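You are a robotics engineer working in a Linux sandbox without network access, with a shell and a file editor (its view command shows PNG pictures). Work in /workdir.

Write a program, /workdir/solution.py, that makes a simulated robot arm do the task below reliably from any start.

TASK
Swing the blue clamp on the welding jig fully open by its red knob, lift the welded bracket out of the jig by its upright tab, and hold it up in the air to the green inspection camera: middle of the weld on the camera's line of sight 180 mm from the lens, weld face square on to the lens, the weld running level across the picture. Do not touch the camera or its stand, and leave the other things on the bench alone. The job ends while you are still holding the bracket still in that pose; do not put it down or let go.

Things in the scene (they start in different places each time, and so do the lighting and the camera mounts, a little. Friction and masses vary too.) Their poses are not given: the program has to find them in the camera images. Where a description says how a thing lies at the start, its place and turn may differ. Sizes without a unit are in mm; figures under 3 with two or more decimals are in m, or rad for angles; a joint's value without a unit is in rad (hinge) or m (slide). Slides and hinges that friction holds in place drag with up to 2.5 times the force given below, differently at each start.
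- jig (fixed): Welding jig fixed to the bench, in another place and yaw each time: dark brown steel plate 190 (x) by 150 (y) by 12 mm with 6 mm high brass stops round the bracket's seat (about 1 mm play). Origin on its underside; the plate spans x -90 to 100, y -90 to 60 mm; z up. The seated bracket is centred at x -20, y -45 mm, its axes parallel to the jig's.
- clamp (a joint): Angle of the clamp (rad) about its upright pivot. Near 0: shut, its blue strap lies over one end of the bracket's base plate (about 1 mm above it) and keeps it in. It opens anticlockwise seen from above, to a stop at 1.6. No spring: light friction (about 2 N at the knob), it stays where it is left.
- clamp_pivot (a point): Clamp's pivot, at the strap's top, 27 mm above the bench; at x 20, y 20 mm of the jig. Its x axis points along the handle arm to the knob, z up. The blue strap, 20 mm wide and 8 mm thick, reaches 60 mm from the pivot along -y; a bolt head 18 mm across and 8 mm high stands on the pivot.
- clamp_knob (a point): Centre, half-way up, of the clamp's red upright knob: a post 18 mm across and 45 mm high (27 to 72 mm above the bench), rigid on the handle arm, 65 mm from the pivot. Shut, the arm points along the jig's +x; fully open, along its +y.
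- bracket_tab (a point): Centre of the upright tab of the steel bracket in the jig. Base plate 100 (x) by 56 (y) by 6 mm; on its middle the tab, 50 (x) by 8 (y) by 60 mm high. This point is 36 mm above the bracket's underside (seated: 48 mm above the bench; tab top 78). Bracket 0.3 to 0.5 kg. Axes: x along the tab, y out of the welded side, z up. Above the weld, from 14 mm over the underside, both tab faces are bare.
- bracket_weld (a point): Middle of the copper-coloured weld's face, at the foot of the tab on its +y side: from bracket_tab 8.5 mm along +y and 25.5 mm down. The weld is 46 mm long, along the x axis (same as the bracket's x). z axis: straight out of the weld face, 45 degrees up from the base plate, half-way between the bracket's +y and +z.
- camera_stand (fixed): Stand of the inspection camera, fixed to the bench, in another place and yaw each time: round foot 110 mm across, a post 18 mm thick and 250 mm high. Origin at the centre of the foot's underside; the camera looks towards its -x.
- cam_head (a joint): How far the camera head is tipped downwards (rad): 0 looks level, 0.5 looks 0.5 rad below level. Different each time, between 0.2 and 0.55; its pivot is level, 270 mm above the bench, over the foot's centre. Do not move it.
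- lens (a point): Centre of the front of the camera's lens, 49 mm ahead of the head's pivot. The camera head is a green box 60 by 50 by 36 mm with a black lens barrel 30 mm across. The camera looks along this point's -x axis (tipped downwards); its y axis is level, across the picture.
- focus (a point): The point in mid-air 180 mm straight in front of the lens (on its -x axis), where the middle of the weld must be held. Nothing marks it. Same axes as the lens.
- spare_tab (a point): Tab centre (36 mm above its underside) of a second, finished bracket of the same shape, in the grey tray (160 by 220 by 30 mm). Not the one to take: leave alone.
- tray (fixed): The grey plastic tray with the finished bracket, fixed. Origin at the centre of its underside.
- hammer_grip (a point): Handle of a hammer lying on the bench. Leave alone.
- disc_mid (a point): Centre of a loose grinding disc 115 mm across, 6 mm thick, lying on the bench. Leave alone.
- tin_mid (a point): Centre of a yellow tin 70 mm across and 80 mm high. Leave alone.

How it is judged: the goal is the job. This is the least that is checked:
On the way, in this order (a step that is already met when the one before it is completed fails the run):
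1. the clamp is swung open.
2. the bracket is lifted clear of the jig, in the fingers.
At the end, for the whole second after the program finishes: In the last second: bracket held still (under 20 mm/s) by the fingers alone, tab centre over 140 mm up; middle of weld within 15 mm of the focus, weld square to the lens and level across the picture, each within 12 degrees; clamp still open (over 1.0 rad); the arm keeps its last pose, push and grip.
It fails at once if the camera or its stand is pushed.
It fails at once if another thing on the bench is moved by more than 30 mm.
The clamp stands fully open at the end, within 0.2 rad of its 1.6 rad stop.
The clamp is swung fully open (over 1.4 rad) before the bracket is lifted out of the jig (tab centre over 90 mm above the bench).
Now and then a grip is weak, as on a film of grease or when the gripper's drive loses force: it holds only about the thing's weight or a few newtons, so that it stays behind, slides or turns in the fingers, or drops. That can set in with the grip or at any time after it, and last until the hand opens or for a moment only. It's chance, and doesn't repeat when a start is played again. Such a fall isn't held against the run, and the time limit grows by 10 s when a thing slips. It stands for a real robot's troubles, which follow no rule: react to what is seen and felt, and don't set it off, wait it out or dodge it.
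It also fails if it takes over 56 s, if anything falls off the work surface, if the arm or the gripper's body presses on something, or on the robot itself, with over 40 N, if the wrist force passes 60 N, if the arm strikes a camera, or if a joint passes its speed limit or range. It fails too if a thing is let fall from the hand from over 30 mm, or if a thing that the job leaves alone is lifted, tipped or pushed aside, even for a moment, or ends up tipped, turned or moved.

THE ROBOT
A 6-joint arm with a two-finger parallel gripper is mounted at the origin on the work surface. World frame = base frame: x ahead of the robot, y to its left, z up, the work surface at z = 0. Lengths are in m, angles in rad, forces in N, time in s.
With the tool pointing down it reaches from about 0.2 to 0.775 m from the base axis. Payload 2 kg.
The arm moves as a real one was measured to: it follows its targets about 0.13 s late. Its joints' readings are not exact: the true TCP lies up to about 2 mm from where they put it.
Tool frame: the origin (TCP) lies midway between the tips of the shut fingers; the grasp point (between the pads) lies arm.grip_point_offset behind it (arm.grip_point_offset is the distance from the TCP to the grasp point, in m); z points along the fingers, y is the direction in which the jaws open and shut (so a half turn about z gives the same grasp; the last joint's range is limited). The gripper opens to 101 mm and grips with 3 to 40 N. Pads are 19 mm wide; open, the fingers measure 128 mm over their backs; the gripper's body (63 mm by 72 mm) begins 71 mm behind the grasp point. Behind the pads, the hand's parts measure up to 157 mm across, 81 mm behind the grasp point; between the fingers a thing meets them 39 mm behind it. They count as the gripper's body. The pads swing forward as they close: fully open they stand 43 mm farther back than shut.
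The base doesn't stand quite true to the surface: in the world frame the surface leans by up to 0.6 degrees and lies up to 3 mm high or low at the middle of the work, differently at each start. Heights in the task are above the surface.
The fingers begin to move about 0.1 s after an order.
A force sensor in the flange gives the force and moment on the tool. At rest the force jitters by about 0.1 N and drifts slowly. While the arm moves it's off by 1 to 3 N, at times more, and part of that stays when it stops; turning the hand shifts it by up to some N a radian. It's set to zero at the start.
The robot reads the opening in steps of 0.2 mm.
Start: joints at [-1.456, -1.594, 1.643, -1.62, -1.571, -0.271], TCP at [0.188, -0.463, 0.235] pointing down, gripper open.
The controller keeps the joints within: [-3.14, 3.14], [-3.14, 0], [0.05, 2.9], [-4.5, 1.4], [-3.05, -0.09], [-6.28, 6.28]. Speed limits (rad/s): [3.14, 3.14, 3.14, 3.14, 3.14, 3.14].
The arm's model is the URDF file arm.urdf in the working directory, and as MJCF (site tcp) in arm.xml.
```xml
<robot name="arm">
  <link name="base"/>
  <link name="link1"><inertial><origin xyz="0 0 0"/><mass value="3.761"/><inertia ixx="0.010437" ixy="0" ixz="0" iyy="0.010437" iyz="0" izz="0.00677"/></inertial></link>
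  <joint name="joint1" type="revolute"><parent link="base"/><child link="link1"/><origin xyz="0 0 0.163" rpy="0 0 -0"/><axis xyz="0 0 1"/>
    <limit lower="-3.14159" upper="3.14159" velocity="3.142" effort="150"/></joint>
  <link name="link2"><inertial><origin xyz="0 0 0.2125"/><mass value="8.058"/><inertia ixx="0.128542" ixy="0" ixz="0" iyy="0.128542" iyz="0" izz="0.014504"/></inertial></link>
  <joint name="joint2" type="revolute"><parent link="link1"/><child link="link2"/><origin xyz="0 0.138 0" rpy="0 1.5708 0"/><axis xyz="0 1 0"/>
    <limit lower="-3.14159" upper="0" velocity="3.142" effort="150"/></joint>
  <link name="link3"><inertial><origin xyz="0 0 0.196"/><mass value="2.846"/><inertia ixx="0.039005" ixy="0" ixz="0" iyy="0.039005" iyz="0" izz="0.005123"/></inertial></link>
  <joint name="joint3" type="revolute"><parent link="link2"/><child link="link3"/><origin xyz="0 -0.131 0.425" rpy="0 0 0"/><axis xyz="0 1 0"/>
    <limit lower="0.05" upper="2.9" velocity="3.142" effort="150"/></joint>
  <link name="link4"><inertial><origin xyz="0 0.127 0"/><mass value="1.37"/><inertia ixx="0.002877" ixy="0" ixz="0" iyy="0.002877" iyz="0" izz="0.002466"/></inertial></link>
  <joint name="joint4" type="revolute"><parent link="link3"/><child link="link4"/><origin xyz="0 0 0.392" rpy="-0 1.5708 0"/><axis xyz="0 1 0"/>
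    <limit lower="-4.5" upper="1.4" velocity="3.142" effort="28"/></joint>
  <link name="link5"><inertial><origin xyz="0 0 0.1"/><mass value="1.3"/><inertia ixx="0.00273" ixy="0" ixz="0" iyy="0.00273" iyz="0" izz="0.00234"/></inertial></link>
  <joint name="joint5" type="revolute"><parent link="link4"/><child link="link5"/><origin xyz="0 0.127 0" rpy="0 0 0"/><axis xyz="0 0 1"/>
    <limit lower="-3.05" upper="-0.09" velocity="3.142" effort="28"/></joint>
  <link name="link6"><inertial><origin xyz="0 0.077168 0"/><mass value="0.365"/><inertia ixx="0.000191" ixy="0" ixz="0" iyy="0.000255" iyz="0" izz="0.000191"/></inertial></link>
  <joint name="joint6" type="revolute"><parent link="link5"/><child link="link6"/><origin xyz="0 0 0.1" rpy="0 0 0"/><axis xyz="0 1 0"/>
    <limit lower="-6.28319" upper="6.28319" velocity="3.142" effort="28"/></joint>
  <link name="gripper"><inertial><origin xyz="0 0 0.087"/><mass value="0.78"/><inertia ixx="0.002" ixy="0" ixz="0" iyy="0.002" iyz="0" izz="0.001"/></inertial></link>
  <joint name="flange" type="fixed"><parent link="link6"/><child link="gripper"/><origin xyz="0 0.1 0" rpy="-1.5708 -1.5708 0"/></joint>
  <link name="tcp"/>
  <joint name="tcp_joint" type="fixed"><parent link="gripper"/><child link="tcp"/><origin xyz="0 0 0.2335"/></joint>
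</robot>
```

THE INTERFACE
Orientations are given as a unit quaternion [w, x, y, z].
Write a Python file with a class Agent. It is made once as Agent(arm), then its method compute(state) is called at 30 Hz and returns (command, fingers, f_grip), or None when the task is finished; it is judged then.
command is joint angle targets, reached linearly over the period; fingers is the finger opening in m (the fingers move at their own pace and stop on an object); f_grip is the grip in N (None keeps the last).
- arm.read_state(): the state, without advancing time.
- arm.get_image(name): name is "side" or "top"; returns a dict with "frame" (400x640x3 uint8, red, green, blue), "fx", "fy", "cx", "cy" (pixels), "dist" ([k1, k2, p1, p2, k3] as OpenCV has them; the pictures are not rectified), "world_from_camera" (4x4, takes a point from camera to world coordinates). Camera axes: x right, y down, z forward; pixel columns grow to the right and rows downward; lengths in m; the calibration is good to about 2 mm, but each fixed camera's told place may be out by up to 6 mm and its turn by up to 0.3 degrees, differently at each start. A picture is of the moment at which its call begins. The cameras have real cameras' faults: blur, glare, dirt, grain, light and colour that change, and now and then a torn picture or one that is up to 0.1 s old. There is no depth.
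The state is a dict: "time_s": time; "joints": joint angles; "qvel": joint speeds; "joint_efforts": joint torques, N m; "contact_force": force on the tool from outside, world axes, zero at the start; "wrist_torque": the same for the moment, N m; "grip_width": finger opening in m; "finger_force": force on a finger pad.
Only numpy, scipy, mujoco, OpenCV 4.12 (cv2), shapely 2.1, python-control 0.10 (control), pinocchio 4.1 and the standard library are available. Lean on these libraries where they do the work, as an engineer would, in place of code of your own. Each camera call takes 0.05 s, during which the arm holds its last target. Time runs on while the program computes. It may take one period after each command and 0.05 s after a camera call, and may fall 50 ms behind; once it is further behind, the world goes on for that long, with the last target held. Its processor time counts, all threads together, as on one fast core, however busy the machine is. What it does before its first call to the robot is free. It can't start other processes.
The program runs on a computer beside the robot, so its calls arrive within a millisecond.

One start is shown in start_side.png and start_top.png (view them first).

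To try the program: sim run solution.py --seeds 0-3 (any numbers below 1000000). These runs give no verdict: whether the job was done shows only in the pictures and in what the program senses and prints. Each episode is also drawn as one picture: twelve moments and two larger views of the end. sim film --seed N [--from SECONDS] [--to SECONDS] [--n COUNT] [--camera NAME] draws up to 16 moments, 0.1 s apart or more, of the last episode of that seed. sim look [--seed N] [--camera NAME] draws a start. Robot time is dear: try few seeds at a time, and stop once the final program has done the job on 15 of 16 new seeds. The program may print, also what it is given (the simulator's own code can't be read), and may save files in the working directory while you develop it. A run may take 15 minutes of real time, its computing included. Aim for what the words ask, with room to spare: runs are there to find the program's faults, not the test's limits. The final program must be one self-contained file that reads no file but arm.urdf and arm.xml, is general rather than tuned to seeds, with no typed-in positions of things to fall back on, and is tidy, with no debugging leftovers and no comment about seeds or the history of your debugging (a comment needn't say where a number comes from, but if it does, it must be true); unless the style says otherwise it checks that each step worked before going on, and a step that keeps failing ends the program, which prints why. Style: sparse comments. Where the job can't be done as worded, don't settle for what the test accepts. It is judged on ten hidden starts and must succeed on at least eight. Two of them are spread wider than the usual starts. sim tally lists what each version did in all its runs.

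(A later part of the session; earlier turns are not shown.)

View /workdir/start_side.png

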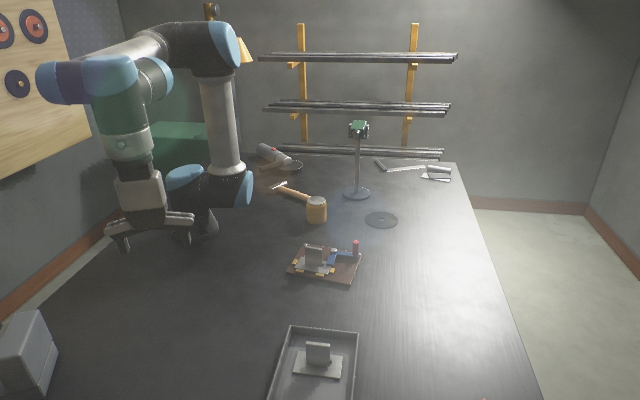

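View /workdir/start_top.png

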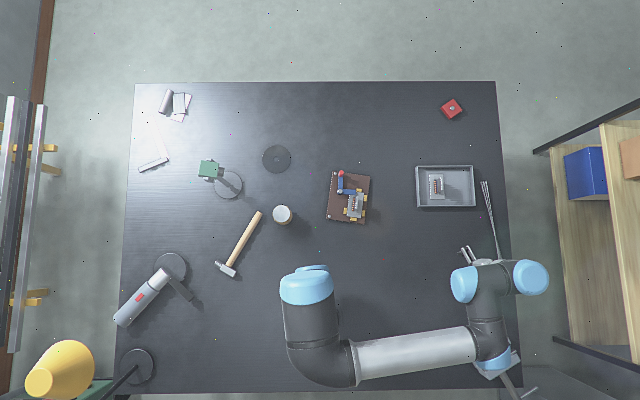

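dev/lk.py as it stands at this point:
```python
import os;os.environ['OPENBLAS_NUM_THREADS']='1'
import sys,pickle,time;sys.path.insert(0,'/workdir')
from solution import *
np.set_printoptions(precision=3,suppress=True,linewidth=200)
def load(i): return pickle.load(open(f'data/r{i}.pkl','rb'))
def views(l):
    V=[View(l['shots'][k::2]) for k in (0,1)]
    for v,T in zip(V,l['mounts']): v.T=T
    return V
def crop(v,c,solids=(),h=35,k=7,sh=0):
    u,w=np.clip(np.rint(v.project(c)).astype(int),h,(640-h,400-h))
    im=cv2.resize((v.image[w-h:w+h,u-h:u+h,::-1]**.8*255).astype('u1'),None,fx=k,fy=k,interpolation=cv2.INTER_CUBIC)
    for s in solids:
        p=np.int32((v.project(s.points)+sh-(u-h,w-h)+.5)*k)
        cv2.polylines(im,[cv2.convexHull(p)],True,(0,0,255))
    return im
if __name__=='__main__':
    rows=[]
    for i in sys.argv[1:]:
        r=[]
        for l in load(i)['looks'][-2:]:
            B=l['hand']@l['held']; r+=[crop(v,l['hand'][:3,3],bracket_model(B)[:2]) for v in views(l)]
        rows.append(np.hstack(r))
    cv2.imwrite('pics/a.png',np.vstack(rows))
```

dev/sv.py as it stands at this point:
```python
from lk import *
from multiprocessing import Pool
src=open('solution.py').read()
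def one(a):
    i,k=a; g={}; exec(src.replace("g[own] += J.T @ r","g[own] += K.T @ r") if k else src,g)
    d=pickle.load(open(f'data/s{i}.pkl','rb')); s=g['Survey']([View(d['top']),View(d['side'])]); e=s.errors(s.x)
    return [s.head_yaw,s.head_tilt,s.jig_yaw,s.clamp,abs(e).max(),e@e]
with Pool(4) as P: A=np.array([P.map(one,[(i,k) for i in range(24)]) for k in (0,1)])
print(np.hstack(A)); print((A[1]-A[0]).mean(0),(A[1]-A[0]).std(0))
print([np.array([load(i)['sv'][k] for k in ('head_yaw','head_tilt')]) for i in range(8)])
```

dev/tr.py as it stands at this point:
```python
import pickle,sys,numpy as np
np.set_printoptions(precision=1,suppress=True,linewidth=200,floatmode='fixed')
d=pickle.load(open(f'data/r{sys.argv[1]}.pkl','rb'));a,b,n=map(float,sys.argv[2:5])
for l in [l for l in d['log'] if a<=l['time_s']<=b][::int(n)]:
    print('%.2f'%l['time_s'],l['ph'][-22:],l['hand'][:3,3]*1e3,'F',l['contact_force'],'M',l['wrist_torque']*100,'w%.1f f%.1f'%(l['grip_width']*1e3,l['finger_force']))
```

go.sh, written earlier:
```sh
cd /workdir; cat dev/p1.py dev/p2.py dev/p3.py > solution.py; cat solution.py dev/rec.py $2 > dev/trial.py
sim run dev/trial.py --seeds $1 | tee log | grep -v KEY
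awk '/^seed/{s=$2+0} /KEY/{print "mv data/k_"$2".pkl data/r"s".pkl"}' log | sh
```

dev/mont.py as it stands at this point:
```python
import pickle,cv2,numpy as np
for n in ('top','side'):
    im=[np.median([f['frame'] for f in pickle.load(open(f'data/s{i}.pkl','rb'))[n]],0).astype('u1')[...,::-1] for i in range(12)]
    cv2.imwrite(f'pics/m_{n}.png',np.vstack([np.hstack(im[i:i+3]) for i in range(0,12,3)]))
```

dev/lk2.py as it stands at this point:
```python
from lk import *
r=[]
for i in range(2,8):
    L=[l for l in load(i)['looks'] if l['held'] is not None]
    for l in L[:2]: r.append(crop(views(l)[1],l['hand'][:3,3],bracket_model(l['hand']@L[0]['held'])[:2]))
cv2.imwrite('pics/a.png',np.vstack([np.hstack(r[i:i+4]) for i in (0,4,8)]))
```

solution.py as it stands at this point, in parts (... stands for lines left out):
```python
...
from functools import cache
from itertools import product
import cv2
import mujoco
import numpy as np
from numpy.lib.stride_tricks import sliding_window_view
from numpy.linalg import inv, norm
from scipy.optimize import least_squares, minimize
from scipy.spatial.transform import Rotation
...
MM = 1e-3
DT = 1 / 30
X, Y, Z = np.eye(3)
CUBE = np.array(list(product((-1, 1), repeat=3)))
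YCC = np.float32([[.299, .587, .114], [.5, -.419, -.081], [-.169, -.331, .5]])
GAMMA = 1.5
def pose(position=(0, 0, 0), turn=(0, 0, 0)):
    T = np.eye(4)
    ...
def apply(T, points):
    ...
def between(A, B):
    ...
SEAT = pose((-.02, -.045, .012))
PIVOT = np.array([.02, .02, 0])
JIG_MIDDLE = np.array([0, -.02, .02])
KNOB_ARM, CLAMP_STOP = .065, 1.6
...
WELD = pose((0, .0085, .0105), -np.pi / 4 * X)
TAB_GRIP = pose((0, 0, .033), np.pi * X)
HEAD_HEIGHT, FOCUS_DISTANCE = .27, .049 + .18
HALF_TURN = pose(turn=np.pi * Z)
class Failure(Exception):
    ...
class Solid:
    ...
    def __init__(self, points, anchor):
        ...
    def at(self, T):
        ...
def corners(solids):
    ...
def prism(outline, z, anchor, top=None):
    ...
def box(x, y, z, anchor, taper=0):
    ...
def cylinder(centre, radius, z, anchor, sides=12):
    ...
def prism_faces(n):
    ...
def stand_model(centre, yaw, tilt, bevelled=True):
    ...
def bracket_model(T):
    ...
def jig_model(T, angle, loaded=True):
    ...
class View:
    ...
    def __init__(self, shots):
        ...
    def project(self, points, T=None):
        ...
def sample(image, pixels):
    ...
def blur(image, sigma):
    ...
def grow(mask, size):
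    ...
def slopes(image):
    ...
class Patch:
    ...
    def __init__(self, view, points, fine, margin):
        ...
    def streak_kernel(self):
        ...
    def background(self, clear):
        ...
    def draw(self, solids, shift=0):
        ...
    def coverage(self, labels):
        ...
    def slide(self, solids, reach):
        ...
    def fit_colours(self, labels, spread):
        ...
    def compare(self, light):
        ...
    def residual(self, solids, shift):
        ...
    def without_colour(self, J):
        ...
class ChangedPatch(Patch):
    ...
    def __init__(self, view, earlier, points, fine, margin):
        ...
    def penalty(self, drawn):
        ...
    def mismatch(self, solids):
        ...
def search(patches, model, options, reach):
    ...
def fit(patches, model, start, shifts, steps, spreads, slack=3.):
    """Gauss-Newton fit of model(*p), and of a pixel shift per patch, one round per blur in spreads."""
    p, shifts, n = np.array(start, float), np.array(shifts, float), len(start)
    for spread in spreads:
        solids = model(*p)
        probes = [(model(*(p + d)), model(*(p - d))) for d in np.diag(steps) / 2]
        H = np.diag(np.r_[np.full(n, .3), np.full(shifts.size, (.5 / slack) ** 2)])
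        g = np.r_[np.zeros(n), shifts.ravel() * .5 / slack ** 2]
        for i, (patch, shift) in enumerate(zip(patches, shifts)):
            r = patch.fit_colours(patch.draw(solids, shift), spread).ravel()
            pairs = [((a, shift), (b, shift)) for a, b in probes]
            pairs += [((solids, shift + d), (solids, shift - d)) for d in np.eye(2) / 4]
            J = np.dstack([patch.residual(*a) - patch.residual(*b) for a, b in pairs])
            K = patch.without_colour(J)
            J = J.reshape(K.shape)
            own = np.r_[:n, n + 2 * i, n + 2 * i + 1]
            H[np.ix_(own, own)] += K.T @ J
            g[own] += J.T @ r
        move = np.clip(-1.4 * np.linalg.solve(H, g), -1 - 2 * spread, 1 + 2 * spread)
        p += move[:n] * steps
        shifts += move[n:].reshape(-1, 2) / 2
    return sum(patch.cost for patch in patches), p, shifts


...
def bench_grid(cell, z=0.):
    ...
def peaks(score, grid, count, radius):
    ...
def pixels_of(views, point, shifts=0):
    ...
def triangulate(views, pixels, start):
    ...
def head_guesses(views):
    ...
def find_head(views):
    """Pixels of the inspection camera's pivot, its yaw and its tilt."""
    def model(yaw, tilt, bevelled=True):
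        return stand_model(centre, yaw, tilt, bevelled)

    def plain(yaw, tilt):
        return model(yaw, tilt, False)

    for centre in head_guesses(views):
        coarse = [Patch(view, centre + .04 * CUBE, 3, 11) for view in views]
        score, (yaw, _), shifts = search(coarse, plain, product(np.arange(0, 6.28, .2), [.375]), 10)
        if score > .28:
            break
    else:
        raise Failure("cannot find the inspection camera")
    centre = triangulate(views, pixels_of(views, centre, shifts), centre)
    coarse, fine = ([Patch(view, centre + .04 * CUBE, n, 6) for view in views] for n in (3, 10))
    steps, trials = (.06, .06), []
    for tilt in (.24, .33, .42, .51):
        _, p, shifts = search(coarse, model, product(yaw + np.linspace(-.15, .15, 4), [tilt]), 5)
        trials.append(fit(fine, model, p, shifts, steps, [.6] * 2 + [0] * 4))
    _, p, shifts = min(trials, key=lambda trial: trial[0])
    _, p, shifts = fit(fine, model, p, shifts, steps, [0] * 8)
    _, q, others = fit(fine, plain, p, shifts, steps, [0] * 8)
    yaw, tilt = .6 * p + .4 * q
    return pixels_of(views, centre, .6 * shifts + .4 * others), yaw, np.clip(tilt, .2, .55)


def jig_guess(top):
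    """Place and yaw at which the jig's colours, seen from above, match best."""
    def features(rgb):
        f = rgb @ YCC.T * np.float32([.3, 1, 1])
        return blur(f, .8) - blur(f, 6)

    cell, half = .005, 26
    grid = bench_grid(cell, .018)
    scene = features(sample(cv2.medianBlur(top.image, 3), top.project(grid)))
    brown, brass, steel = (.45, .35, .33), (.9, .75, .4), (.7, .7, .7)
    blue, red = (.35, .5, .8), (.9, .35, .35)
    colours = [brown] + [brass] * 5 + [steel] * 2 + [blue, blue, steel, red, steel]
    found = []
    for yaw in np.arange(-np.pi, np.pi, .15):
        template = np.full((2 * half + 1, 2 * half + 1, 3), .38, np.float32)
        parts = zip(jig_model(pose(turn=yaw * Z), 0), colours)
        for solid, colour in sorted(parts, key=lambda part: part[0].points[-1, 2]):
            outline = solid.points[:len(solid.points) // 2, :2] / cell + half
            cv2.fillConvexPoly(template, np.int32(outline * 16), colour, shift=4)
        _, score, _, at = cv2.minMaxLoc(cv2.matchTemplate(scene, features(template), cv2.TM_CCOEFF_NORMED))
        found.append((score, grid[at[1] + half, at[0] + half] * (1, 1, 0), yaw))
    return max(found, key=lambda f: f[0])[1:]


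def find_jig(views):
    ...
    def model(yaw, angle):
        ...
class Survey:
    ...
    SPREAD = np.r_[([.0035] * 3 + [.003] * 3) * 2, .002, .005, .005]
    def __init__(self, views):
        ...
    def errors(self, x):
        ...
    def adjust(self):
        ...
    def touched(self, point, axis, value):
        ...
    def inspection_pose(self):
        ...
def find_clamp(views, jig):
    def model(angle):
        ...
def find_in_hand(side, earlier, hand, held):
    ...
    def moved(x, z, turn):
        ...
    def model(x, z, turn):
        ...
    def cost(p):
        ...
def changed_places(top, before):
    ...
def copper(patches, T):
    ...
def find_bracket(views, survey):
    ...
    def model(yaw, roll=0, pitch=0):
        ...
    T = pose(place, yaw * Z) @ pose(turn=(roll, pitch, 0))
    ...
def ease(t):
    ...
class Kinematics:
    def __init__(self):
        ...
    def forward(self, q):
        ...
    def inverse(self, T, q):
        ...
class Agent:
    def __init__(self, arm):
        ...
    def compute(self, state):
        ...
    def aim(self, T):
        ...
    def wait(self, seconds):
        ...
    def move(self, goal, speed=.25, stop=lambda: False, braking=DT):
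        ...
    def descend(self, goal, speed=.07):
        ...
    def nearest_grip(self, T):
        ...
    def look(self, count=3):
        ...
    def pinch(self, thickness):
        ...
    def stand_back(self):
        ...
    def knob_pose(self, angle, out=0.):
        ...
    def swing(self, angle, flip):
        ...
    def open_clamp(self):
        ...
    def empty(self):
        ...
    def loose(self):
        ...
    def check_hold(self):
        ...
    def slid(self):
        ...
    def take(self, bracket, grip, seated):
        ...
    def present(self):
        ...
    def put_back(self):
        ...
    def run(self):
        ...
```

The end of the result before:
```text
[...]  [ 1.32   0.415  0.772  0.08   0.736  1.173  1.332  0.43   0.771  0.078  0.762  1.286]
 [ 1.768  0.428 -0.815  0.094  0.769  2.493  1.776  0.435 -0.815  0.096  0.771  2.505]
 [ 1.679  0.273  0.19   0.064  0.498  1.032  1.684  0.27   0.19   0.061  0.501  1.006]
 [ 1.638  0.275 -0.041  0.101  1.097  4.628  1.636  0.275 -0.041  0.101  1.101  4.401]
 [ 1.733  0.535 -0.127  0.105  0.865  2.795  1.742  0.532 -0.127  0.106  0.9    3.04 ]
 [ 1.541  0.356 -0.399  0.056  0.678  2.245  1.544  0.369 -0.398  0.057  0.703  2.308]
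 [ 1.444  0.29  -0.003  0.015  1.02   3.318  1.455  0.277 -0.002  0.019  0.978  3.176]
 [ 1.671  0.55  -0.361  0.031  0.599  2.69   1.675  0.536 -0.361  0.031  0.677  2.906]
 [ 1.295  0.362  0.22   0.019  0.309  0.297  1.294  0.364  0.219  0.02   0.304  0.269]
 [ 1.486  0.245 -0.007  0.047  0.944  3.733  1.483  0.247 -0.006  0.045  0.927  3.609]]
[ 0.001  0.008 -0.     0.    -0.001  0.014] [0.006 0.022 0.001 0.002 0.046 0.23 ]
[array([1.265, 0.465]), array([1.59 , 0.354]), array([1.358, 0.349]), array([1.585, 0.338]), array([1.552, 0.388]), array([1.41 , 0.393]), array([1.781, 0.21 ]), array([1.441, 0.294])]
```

```bash
cd /workdir; sed -i 's/g\[own\] += J.T @ r/g[own] += K.T @ r/' dev/p1.py; cat dev/p1.py dev/p2.py dev/p3.py > solution.py
cat > dev/pr.py <<'E'
from lk import *
from multiprocessing import Pool
D=np.linspace(-.1,.1,11)
def one(i):
    d=pickle.load(open(f'data/s{i}.pkl','rb')); V=[View(d['top']),View(d['side'])]
    px,yaw,tilt=find_head(V); c=triangulate(V,px,.5*X); sh0=px-pixels_of(V,c)
    ps=[Patch(v,c+.04*CUBE,10,6) for v in V]; out=[]
    for bev in (True,False):
      for t in tilt+D:
        m=lambda y:stand_model(c,y,t,bev); best=[]
        for dv in (-.5,.5):
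            fit(ps,m,[yaw],sh0+[(dv/2,0),(0,dv)],[.06],[0]*7); best.append([p.cost for p in ps])
        out.append(np.min(best,0))
    return tilt,np.array(out).reshape(2,-1,2)
with Pool(4) as P: R=P.map(one,range(24))
pickle.dump(R,open('data/prof.pkl','wb'))
import matplotlib; matplotlib.use('Agg'); import matplotlib.pyplot as plt
f,ax=plt.subplots(4,6,figsize=(19,11))
for i,(a,(t,o)) in enumerate(zip(ax.flat,R)):
    for b in (0,1):
        for k in (0,1): a.plot(t+D,o[b,:,k]-o[b,:,k].min(),'br'[k]+['-','--'][b])
    s=o.sum(2).mean(0);a.plot(t+D,s-s.min(),'k',lw=3);a.axvline(t);a.set_ylim(0,150);a.set_title(i)
plt.tight_layout();plt.savefig('pics/a.png')
E
python3 dev/pr.py
```

View /workdir/pics/a.png

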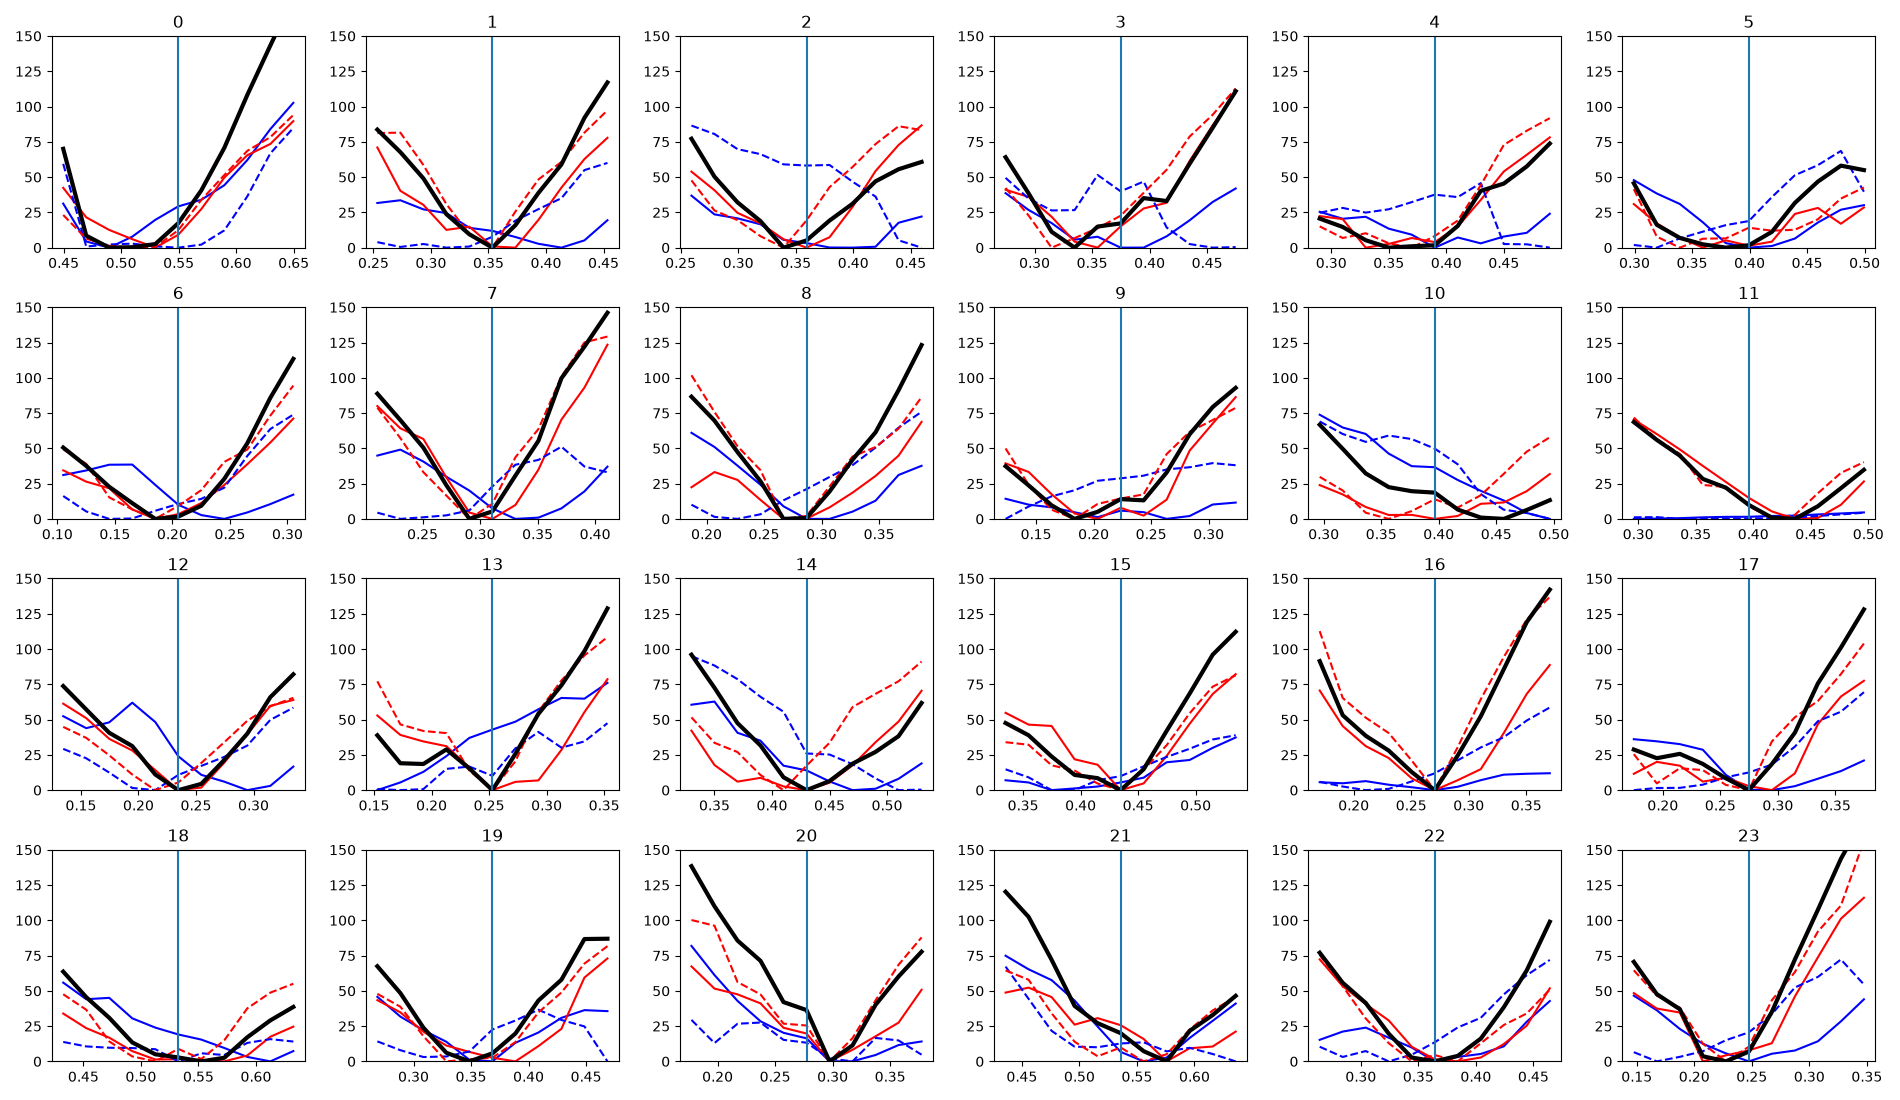

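```bash
cd /workdir; python3 - <<'E'
s=open('dev/p1.py').read()
a=s.index("    _, p, shifts = fit(fine, model, p, shifts, steps, [0] * 8)");b=s.index("def jig_guess")
s=s[:a]+'''    _, (yaw, tilt), shifts = fit(fine, model, p, shifts, steps, [0] * 4)
    yaw, tilt, shifts = weigh_tilts(fine, model, yaw, tilt, shifts)
    return pixels_of(views, centre, shifts), yaw, tilt


def weigh_tilts(patches, model, yaw, guess, shifts):
    """Likelihood-weighted mean over the head's tilt, in which the cost is too flat to trust its minimum."""
    tilts = np.arange(.2125, .55, .025)
    tilts = tilts[np.abs(tilts - np.clip(guess, .2, .55)) < .115]
    nudge = np.array([(.25, 0), (0, .5)])
    costs, values = [], []
    for tilt in tilts:
        cost, value = np.zeros((2, 2, 2)), []
        for i, bevelled in enumerate((True, False)):
            fits = []
            for j, start in enumerate((shifts - nudge, shifts + nudge)):
                fits.append(fit(patches, lambda a: model(a, tilt, bevelled), [yaw], start, [.06], [0] * 4))
                cost[i, j] = [patch.cost for patch in patches]
            _, p, moved = min(fits, key=lambda f: f[0])
            value.append([p[0], tilt, *moved.ravel()])
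        costs.append((.6, .4) @ cost.min(1) @ (.6, 1))
        values.append(np.average(value, 0, (.6, .4)))
    mean = np.average(values, 0, np.exp((min(costs) - np.array(costs)) / 12))
    return mean[0], mean[1], mean[2:].reshape(2, 2)


'''+s[b:]
open('dev/p1.py','w').write(s)
E
cat dev/p1.py dev/p2.py dev/p3.py > solution.py
cat > dev/sv.py <<'E'
from lk import *
from multiprocessing import Pool
def one(i):
    if i<24: d=pickle.load(open(f'data/s{i}.pkl','rb')); V=[View(d['top']),View(d['side'])]
    else: V=views(load(i-24)['looks'][0])
    t=time.time();s=Survey(V); e=s.errors(s.x)
    return [i,s.head_yaw,s.head_tilt,*(s.inspection_pose()@WELD)[:3,3],e@e,time.time()-t]
with Pool(4) as P: A=np.array(P.map(one,range(32)))
print(A[:24]); print(A[24:,1:6]-A[:8,1:6])
E
python3 dev/sv.py
cat > dev/inj.py <<'E'

Rec=Agent
class Agent(Rec):
    n=0; done=False
    def compute(s,st):
        r=Rec.compute(s,st)
        if r is None or not s.survey: return r
        kind=int(abs(s.looks[0]['mounts'][0][0,3])*1e6)%3
        ph=s.log[-1]['ph']; p=s.hand[:3,3]
        go=[ph.startswith('take/move') and p[2]>.10, ph.startswith('present') and p[1]>s.survey.jig[1,3]+.09, ph.startswith('present/check')][kind]
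        if go and s.n==0: s.n=1; print('INJECT',kind,st['time_s'],p)
        if 0<s.n<7: s.n+=1; return r[0],.02,r[2]
        return r
E
python3 - <<'E'
import pickle
print([(i,int(abs(pickle.load(open(f'/workdir/data/s{i}.pkl','rb'))['top'][0]['world_from_camera'][0,3])*1e6)%3) for i in range(8,24)])
E
bash dev/go.sh 8-11 dev/inj.py | cut -c1-260
```

```text
[[ 0.     1.257  0.514  0.444  0.222  0.16   2.751  4.986]
 [ 1.     1.582  0.357  0.495  0.17   0.19   4.614  7.218]
 [ 2.     1.357  0.349  0.397  0.23   0.193  0.909  6.107]
 [ 3.     1.586  0.344  0.457  0.238  0.19   2.227  6.59 ]
 [ 4.     1.544  0.343  0.509  0.254  0.195  1.388  7.081]
 [ 5.     1.413  0.373  0.391  0.313  0.191  7.859  6.278]
 [ 6.     1.783  0.221  0.537  0.192  0.22   1.2    4.084]
 [ 7.     1.442  0.298  0.525  0.13   0.204  1.773  7.151]
 [ 8.     1.434  0.262  0.402  0.253  0.21   0.458  5.581]
 [ 9.     1.262  0.221  0.398  0.272  0.221  2.253  5.06 ]
 [10.     1.463  0.416  0.368  0.238  0.18   4.433  7.402]
 [11.     1.548  0.415  0.498  0.136  0.179  1.78   7.174]
 [12.     1.589  0.244  0.431  0.295  0.215  1.336  5.657]
 [13.     1.729  0.239  0.575  0.132  0.217  4.494  5.761]
 [14.     1.329  0.426  0.523  0.197  0.174  1.363  7.317]
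 [15.     1.779  0.414  0.462  0.179  0.179  2.745  7.081]
 [16.     1.683  0.264  0.426  0.119  0.21   0.993  6.444]
 [17.     1.637  0.258  0.461  0.202  0.214  4.121  6.483]
 [18.     1.736  0.5    0.467  0.232  0.162  2.457  5.095]
 [19.     1.543  0.361  0.462  0.282  0.19   2.136  7.535]
 [20.     1.454  0.31   0.394  0.264  0.198  2.671  6.581]
 [21.     1.674  0.52   0.524  0.173  0.156  2.736  3.93 ]
 [22.     1.296  0.366  0.415  0.108  0.189  0.263  5.677]
 [23.     1.483  0.227  0.478  0.137  0.218  3.439  4.207]]
[[ 0.004 -0.001  0.001 -0.     0.   ]
 [-0.     0.    -0.     0.    -0.   ]
 [-0.006  0.    -0.001  0.    -0.   ]
 [-0.    -0.001 -0.    -0.     0.   ]
 [ 0.006  0.006  0.001  0.    -0.001]
 [ 0.002 -0.     0.    -0.     0.   ]
 [-0.    -0.     0.    -0.     0.   ]
 [-0.     0.001  0.001  0.    -0.   ]]
[(8, 0), (9, 1), (10, 1), (11, 0), (12, 1), (13, 0), (14, 0), (15, 1), (16, 0), (17, 1), (18, 1), (19, 0), (20, 2), (21, 0), (22, 0), (23, 0)]
seed 8: ran (41.25 s, 3.78 s of it while the program computed)
  peaks (forces smoothed over 0.04 s; joint_speed as a share of its limit): {'wrist_N': 15.94, 'joint_speed': 0.63}
  printed:
    stop True [0.0181 0.0868 0.0445]
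    tab [ 0.0002 -0.0002  0.0333]
    INJECT 0 18.9333 [ 0.437  -0.2233  0.1015]
    The grip on the bracket did not hold.
    cand 0.5223258137702942 [ 0.4471 -0.2273  0.0163] 0.0
    cand 0.10423234850168228 [ 0.2163 -0.5587  0.0058] 1.6
    cand 0.4251429811120033 [ 0.4832 -0.2277 -0.0135] 0.0
    cand 0.37865305691957474 [ 0.43   -0.2346  0.0003] 0.0
    found [ 0.4481 -0.2278  0.0174] -0.019006768410779855 0.021138486877287314 -0.016961525876661842 1.2631974 -1.7692723
    tab [-0.0001  0.0027  0.0329]
    The grip on the bracket did not hold.
    tab [0.0001 0.0029 0.0331]
    hold 35.4667 0.006882 38.42815697193146 [3179.1849 2974.7975 3779.3346] (array([0.0002, 0.    , 0.    ]), array([-0.    ,  0.0764, -0.    ]))
    hold 39.5667 0.006882 38.47925126552582 [1148.105   944.4875 1510.1957] (array([-0.0023,  0.    ,  0.0024]), array([ 0.    , -0.0429,  0.    ]))
seed 9: ran (37.78 s, 3.04 s of it while the program computed)
  peaks (forces smoothed over 0.04 s; joint_speed as a share of its limit): {'wrist_N': 8.91, 'joint_speed': 0.61}
  printed:
    stop True [0.0175 0.0834 0.0443]
    tab [ 0.0003 -0.0011  0.0335]
    hold 19.4083 0.006882 35.40667712688446 [2074.585  2056.3408 2686.3733] (array([ 0.0001, -0.    , -0.0001]), array([-0.   ,  0.006, -0.   ]))
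    INJECT 1 21.1083 [ 0.4816 -0.0005  0.2043]
    The grip on the bracket did not hold.
    cand 0.11038119345903397 [ 0.5089 -0.1602  0.0101] 0.16
    cand 0.45887430012226105 [ 0.4271  0.0799 -0.0013] 0.16
    cand 0.15819226205348969 [ 0.4121  0.0766 -0.0012] 0.16
    cand 0.07354908157140017 [ 0.246  -0.5555 -0.0209] 0.8
    found [0.4264 0.0786 0.0009] 0.09034477070774352 -0.005558362657507712 -0.00477747719726121 0.3520569 -1.7439815
    tab [0.0003 0.0001 0.0332]
    hold 33.7833 0.006882 34.908819794654846 [1696.8644 1686.9835 1900.4758] (array([-0.0003, -0.    ,  0.0002]), array([-0.   , -0.005, -0.   ]))
    hold 36.1417 0.006882 34.99795138835907 [ 751.5836  723.014  1076.4555] (array([-0.0009, -0.    ,  0.0007]), array([-0.    , -0.0138, -0.    ]))
seed 10: ran (39.25 s, 6.58 s of it while the program computed)
  peaks (forces smoothed over 0.04 s; joint_speed as a share of its limit): {'wrist_N': 21.29, 'joint_speed': 0.47}
  printed:
    stop True [0.0233 0.0772 0.0445]
    tab [ 0.0004 -0.0019  0.0335]
    hold 21.925 0.006882 35.489246249198914 [2256.0524 1892.0048 3142.4622] (array([ 0.0021,  0.    , -0.0017]), array([0.    , 0.0089, 0.    ]))
    INJECT 1 23.7 [ 0.4312 -0.1066  0.1897]
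    The grip on the bracket did not hold.
    cand 0.13651494681835175 [ 0.4559 -0.2682  0.009 ] 2.88
    cand 0.620839536190033 [ 0.4028 -0.0653  0.0009] 2.24
    cand 0.128767566755414 [ 0.2251 -0.5602 -0.0264] 0.8
    cand 0.46414045989513397 [ 0.403  -0.0688  0.0047] 2.24
    found [ 0.4014 -0.064   0.0008] 5.386910685345322 0.010025725506941014 0.020428574601397832 0.3377827 -1.2229519
    tab [0.0003 0.0002 0.0333]
    hold 34.6333 0.006882 34.31114315986633 [1438.4261 1379.6946 2002.5862] (array([ 0.0005, -0.    , -0.0013]), array([-0.   ,  0.032, -0.   ]))
    hold 37.5667 0.006882 34.37542676925659 [ 686.5779  497.2399 1148.3252] (array([0.0015, 0.    , 0.0019]), array([ 0.    , -0.0176,  0.    ]))
seed 11: ran (34.34 s, 4.91 s of it while the program computed)
  peaks (forces smoothed over 0.04 s; joint_speed as a share of its limit): {'wrist_N': 19.39, 'joint_speed': 0.43}
  printed:
    stop True [0.0219 0.0813 0.0438]
    tab [ 0.0002 -0.0001  0.0332]
    INJECT 0 18.9333 [ 0.3896 -0.275   0.101 ]
    The grip on the bracket did not hold.
    cand 0.4281475692987442 [ 0.393  -0.2755  0.0123] 2.88
    cand 0.10837332904338837 [ 0.2578 -0.5705  0.0219] 1.76
    cand 0.2431153506040573 [ 0.429  -0.2754 -0.0386] 2.72
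    cand 0.12129402719438076 [ 0.5062 -0.2309 -0.0064] 2.72
    found [ 0.3919 -0.2746  0.0121] 5.9416944866199985 0.0037568951133997944 -0.007536222989976854 0.5392179 -1.7896496
    tab [ 0.0002 -0.      0.0332]
    hold 28.9333 0.006882 36.569679379463196 [2245.9666 2188.8923 2578.5765] (array([-0.0011, -0.    ,  0.0004]), array([ 0.    , -0.0053, -0.    ]))
    hold 32.6583 0.006882 36.60854637622833 [ 993.4843  919.3944 1713.6398] (array([-0.0012, -0.    ,  0.0001]), array([-0.    ,  0.0115,  0.    ]))
seed 8 drawn, picture: /workdir/pics/film_36_8.png
seed 9 drawn, picture: /workdir/pics/film_36_9.png
seed 10 drawn, picture: /workdir/pics/film_36_10.png
seed 11 drawn, picture: /workdir/pics/film_36_11.png
4 run
```

View /workdir/pics/film_36_10.png

```bash
cd /workdir; python3 dev/tr.py 8 27 32 3; sim tally; sed -n '/    def empty/,$p' dev/p3.py
```

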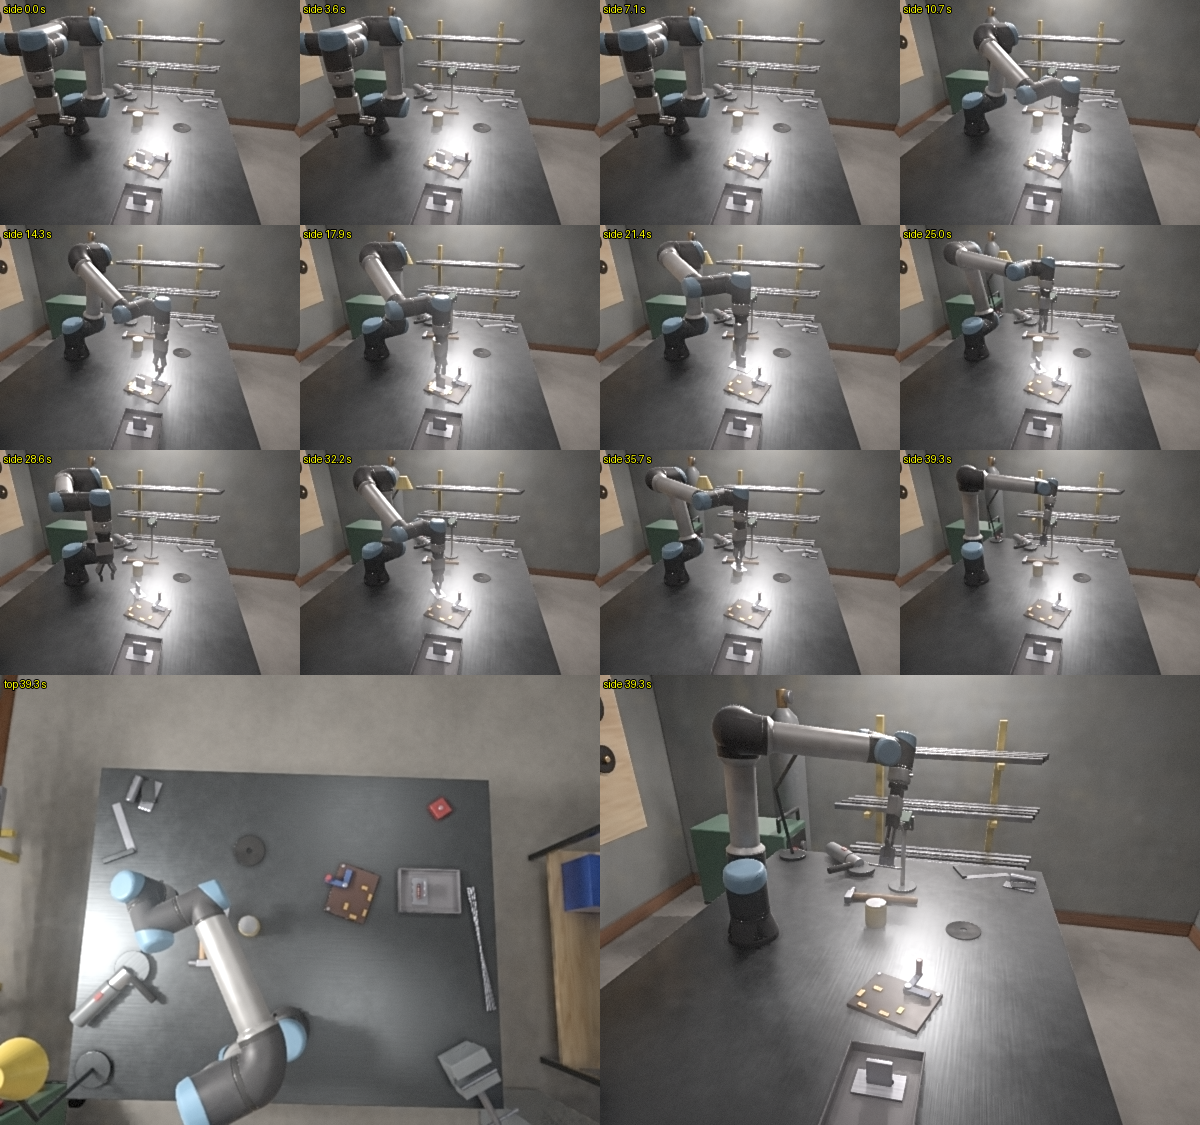

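```text
27.00 move [ 445.6 -230.9  158.7] F [7.5 0.4 0.8] M [-2.1  2.4 -7.0] w36.0 f0.0
27.10 move [ 446.0 -230.8  150.1] F [ 7.9 -0.4  1.4] M [-3.8  1.0 -8.1] w36.0 f0.0
27.20 move [ 446.2 -230.4  134.7] F [ 8.1 -0.3  0.1] M [-4.1  3.4 -9.0] w36.0 f0.0
27.30 move [ 446.3 -229.9  119.9] F [ 8.6  0.3 -1.5] M [-4.7  1.1 -8.5] w36.0 f0.0
27.40 take/descend/wait [ 446.2 -229.6  112.5] F [ 8.1 -0.2 -0.3] M [-2.8  1.4 -6.6] w36.0 f0.0
27.50 take/descend/wait [ 446.4 -229.7  110.7] F [ 8.1  0.0 -0.1] M [-2.0  2.4 -8.5] w36.0 f0.0
27.60 take/descend/wait [ 446.4 -229.7  110.4] F [ 8.0 -0.2  0.1] M [-3.7  2.8 -7.2] w36.0 f0.0
27.70 take/descend/move [ 446.5 -229.7  110.4] F [7.9 0.0 0.1] M [-2.8  2.7 -8.0] w36.0 f0.0
27.80 take/descend/move [ 446.5 -229.7  110.2] F [8.1 0.1 0.5] M [-3.1  2.3 -7.8] w36.0 f0.0
27.90 take/descend/move [ 446.5 -229.7  108.9] F [ 8.0 -0.0  0.4] M [-2.5  3.1 -8.2] w36.0 f0.0
28.00 take/descend/move [ 446.6 -229.6  105.5] F [ 7.7 -0.1  0.5] M [-2.4  2.7 -8.6] w36.0 f0.0
28.10 take/descend/move [ 446.7 -229.6   99.9] F [ 7.6 -0.7  0.5] M [-1.8  2.6 -8.4] w36.0 f0.0
28.20 take/descend/move [ 446.9 -229.4   92.0] F [ 8.0 -0.8  0.2] M [-3.6  2.1 -8.1] w36.0 f0.0
28.30 take/descend/move [ 447.0 -229.2   82.9] F [ 7.8 -0.3 -0.0] M [-3.2  2.3 -7.1] w36.0 f0.0
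28.40 take/descend/move [ 447.1 -229.0   73.5] F [ 8.1  0.2 -0.1] M [-3.4  2.4 -9.1] w36.0 f0.0
28.50 take/descend/move [ 447.3 -228.8   64.9] F [ 7.8  0.2 -0.3] M [-2.9  1.7 -8.1] w36.0 f0.0
28.60 take/descend/move [ 447.3 -228.6   58.0] F [ 7.9 -0.2  0.0] M [-2.6  3.1 -8.0] w36.0 f0.0
28.70 take/descend/move [ 447.4 -228.5   53.5] F [ 7.9 -0.2 -0.3] M [-3.7  2.0 -8.2] w36.0 f0.0
28.80 take/pinch/wait [ 447.4 -228.4   51.2] F [ 7.7 -0.2 -0.1] M [-2.8  1.5 -6.6] w36.0 f0.0
28.90 take/pinch/wait [ 447.5 -228.4   50.5] F [ 7.8 -0.2 -0.1] M [-2.1  2.8 -7.3] w36.0 f0.0
29.00 take/pinch/wait [ 447.5 -228.5   50.4] F [7.7 0.1 0.1] M [-3.6  2.2 -7.6] w36.0 f0.0
29.10 take/pinch [ 447.5 -228.5   50.4] F [ 7.6 -0.0  0.0] M [-2.6  2.7 -9.8] w36.0 f0.0
29.20 take/pinch [ 447.5 -228.5   50.4] F [ 7.3  0.0 -0.0] M [-3.7  3.3 -8.3] w36.0 f0.0
29.30 take/pinch [ 447.5 -228.5   50.4] F [ 8.0 -0.1 -0.3] M [-3.5  2.5 -8.0] w24.6 f0.0
29.40 take/pinch [ 447.6 -228.3   50.4] F [7.9 6.0 5.5] M [208.7  -6.0  -6.0] w12.0 f2.9
29.50 take/pinch [ 447.7 -227.5   50.4] F [7.7 6.1 4.8] M [229.2  -8.5  -6.5] w8.4 f6.8
29.60 take/pinch [ 447.7 -227.1   50.4] F [8.3 4.7 1.9] M [172.4 -21.7  -8.7] w8.2 f6.7
29.70 take/pinch [ 447.6 -226.5   50.2] F [8.4 4.2 0.1] M [153.9 -12.0  -6.8] w7.8 f6.9
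29.80 take/pinch [ 447.5 -226.1   50.2] F [ 8.4  2.4 -0.5] M [99.6 -2.5 -8.5] w7.8 f6.9
29.90 take/pinch [ 447.5 -225.9   50.3] F [ 7.7  1.3 -0.3] M [58.4  3.6 -8.3] w7.8 f7.0
30.00 take/pinch [ 447.5 -225.8   50.3] F [ 7.7  0.7 -0.8] M [37.1  3.3 -8.9] w7.8 f7.1
30.10 take/wait [ 447.5 -225.7   50.3] F [ 7.9  1.0 -0.7] M [27.1  3.1 -8.0] w7.5 f13.3
30.20 take/wait [ 447.5 -225.7   50.3] F [ 7.9  0.4 -0.6] M [24.0  3.0 -7.6] w7.5 f13.3
30.30 take/wait [ 447.5 -225.7   50.3] F [ 7.6  0.4 -0.6] M [25.5  2.2 -8.9] w7.5 f13.3
30.40 take/move [ 447.5 -225.7   50.3] F [ 8.0  1.0 -0.6] M [25.4  3.6 -7.7] w7.5 f13.3
30.50 take/move [ 447.5 -225.7   50.4] F [ 8.1  0.3 -1.2] M [20.8 -0.4 -8.4] w7.5 f13.2
30.60 put_back/descend/wait [ 447.5 -225.7   50.5] F [ 7.8  0.4 -1.1] M [20.7  1.0 -7.6] w7.5 f13.2
30.70 put_back/descend/wait [ 447.5 -225.7   50.5] F [ 7.8  1.0 -1.5] M [20.9  0.8 -6.9] w7.5 f13.0
30.80 put_back/descend/move [ 447.5 -225.7   50.5] F [ 7.9  0.6 -1.3] M [20.4  0.6 -8.1] w7.5 f13.0
30.90 put_back/descend/move [ 447.5 -225.7   50.5] F [ 7.8  0.4 -1.3] M [21.2  0.5 -7.2] w7.5 f13.0
31.00 put_back/descend/move [ 447.5 -225.7   50.5] F [ 7.5  0.5 -0.3] M [27.8  7.8 -9.1] w7.5 f13.0
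31.10 put_back/descend/move [ 447.5 -225.7   50.4] F [7.4 1.0 1.1] M [32.7 15.7 -7.6] w7.5 f13.0
31.20 wait [ 447.5 -225.6   50.4] F [7.5 0.8 1.1] M [30.4 13.8 -6.8] w7.5 f13.0
31.30 wait [ 447.5 -225.7   50.3] F [ 7.8 -0.1  0.1] M [-0.6  2.3 -6.8] w14.9 f0.0
31.40 wait [ 447.5 -225.7   50.3] F [ 7.6 -0.3  0.4] M [-4.0  3.2 -8.7] w27.5 f0.0
31.50 wait [ 447.5 -225.7   50.3] F [ 8.2 -0.2  0.2] M [-2.2  3.1 -7.6] w40.2 f0.0
31.60 take/descend/wait [ 447.5 -225.7   50.3] F [ 7.8 -0.2  0.1] M [-3.2  1.2 -6.9] w46.0 f0.0
31.70 take/descend/wait [ 447.5 -225.7   50.3] F [ 7.9 -0.4  0.1] M [-3.0  2.8 -7.2] w46.0 f0.0
31.80 take/descend/move [ 447.5 -225.7   50.3] F [ 7.8 -0.4 -0.2] M [-3.2  1.3 -7.9] w46.0 f0.0
31.90 take/descend/move [ 447.5 -225.7   50.3] F [ 7.9 -0.2 -0.1] M [-3.7  2.6 -8.2] w46.0 f0.0
32.00 take/descend/move [ 447.5 -225.7   50.3] F [ 7.9 -0.4 -0.0] M [-4.0  1.3 -7.4] w46.0 f0.0
version 1, dev/grab.py: 2 runs, on seeds 0-1; peak wrist force 0 N, highest fall 0 mm, largest shift of a thing to be left alone 0 mm
version 2, dev/grab.py: 11 runs, on seeds 2-12; peak wrist force 0 N, highest fall 0 mm, largest shift of a thing to be left alone 0 mm
version 3, dev/grab.py: 11 runs, on seeds 13-23; peak wrist force 0 N, highest fall 0 mm, largest shift of a thing to be left alone 0 mm
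version 4, dev/trial.py: 2 runs, on seeds 0-1; peak wrist force 16 N, highest fall 0 mm, largest shift of a thing to be left alone 0 mm
version 5, dev/trial.py: 6 runs, on seeds 2-7; peak wrist force 18 N, highest fall 0 mm, largest shift of a thing to be left alone 0 mm
version 6, dev/trial.py: 4 runs, on seeds 8-11; peak wrist force 21 N, highest fall 125 mm, largest shift of a thing to be left alone 0 mm
The program as it stands hasn't run.
    def empty(self):
        return self.width < .004

    def loose(self):
        return self.empty() or self.width > .0105 or self.state["finger_force"] < 18

    def check_hold(self):
        """Updates the bracket's pose in the hand; returns how far the weld had shifted and turned."""
        yield from self.wait(.35)
        if self.empty():
            return 0., 0.
        seen = find_in_hand(self.look()[1], self.survey.views[1], self.hand, self.held)
        print('hold', self.state['time_s'], self.width, self.state['finger_force'], getattr(find_in_hand,'info',0), seen is not None and between(self.held @ WELD, seen @ WELD))  # DEV
        yield
        if seen is None:
            print("The bracket cannot be seen in the hand; going by the fingers alone.")
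            return 0., 0.
        shift, turn = between(self.held @ WELD, seen @ WELD)
        self.held = seen
        return norm(shift), norm(turn)

    def slid(self):
        return inv(self.held)[2, 3] - TAB_GRIP[2, 3]

    def take(self, bracket, grip, seated):
        """Grips the tab and lifts the bracket; returns whether it came up, well held."""
        if not ((yield from self.descend(grip)) and (yield from self.pinch(.008))):
            return False
        self.squeeze = 40.
        yield from self.wait(.3)
        print('tab', apply(inv(bracket), self.hand[:3, 3]))  # DEV
        if seated:
            self.survey.touched(self.hand[:3, 3], 1, SEAT[1, 3])
            bracket = self.survey.jig @ SEAT
        self.taken_at = self.hand
        self.held = inv(self.hand) @ bracket
        self.held[1, 3] = 0
        for height, speed in ((.03, .05), (.11, .18)):
            if not (yield from self.move(pose(height * Z) @ self.target, speed, self.loose, .2)):
                return False
        _, turn = yield from self.check_hold()
        return not self.loose() and self.slid() < .008 and turn < .15

    def present(self):
        """Holds the weld at the focus; returns whether the bracket is seen to stay there."""
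        for _ in range(4):
            goal = self.survey.inspection_pose() @ inv(self.held)
            if not (yield from self.move(goal, .16, self.loose, .4)):
                return False
            shift, turn = yield from self.check_hold()
            if self.loose() or self.slid() > .018:
                return False
            if shift < .004 and turn < .06:
                return True
        return False

    def put_back(self):
        """Sets a slipping bracket down where it was taken; returns False if it is lost first."""
        if self.target[2, 3] > self.taken_at[2, 3] + .05:
            for height in (.14, .045):
                if not (yield from self.move(pose(height * Z) @ self.taken_at, .18, self.empty, .3)):
                    return False
        yield from self.descend(self.taken_at, .025)
        return not self.empty()

    def run(self):
        self.home = self.q = np.array(self.state["joints"])
        self.target, self.opening, self.squeeze = self.hand, self.width, 20.
        for attempt in range(3):
            try:
                self.survey = Survey(self.look(12))
                break
            except Failure:
                if attempt == 2:
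                    raise
        yield
        yield from self.open_clamp()
        bracket, astride = self.survey.jig @ SEAT, False
        for attempt in range(4):
            if not astride:
                grip = self.nearest_grip(bracket @ TAB_GRIP)
                self.opening = .036
                if attempt:
                    yield from self.move(grip @ pose(-.11 * Z), .32)
                yield from self.move(grip @ pose(-.06 * Z))
            self.taken_at = None
            if (yield from self.take(bracket, grip, attempt == 0)) and (yield from self.present()):
                return
            print("The grip on the bracket did not hold.")
            astride = self.taken_at is not None and not self.empty() and (yield from self.put_back())
            self.opening = .046
            yield from self.wait(.4)
            if astride:
                grip = self.taken_at
            else:
                yield from self.stand_back()
                bracket = find_bracket(self.look(4), self.survey)
                if norm((bracket[:3, 3] - self.survey.head)[:2]) < .14:
                    raise Failure("the bracket lies too near the inspection camera to be picked up")
        raise Failure("the bracket keeps slipping out of the fingers")
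```

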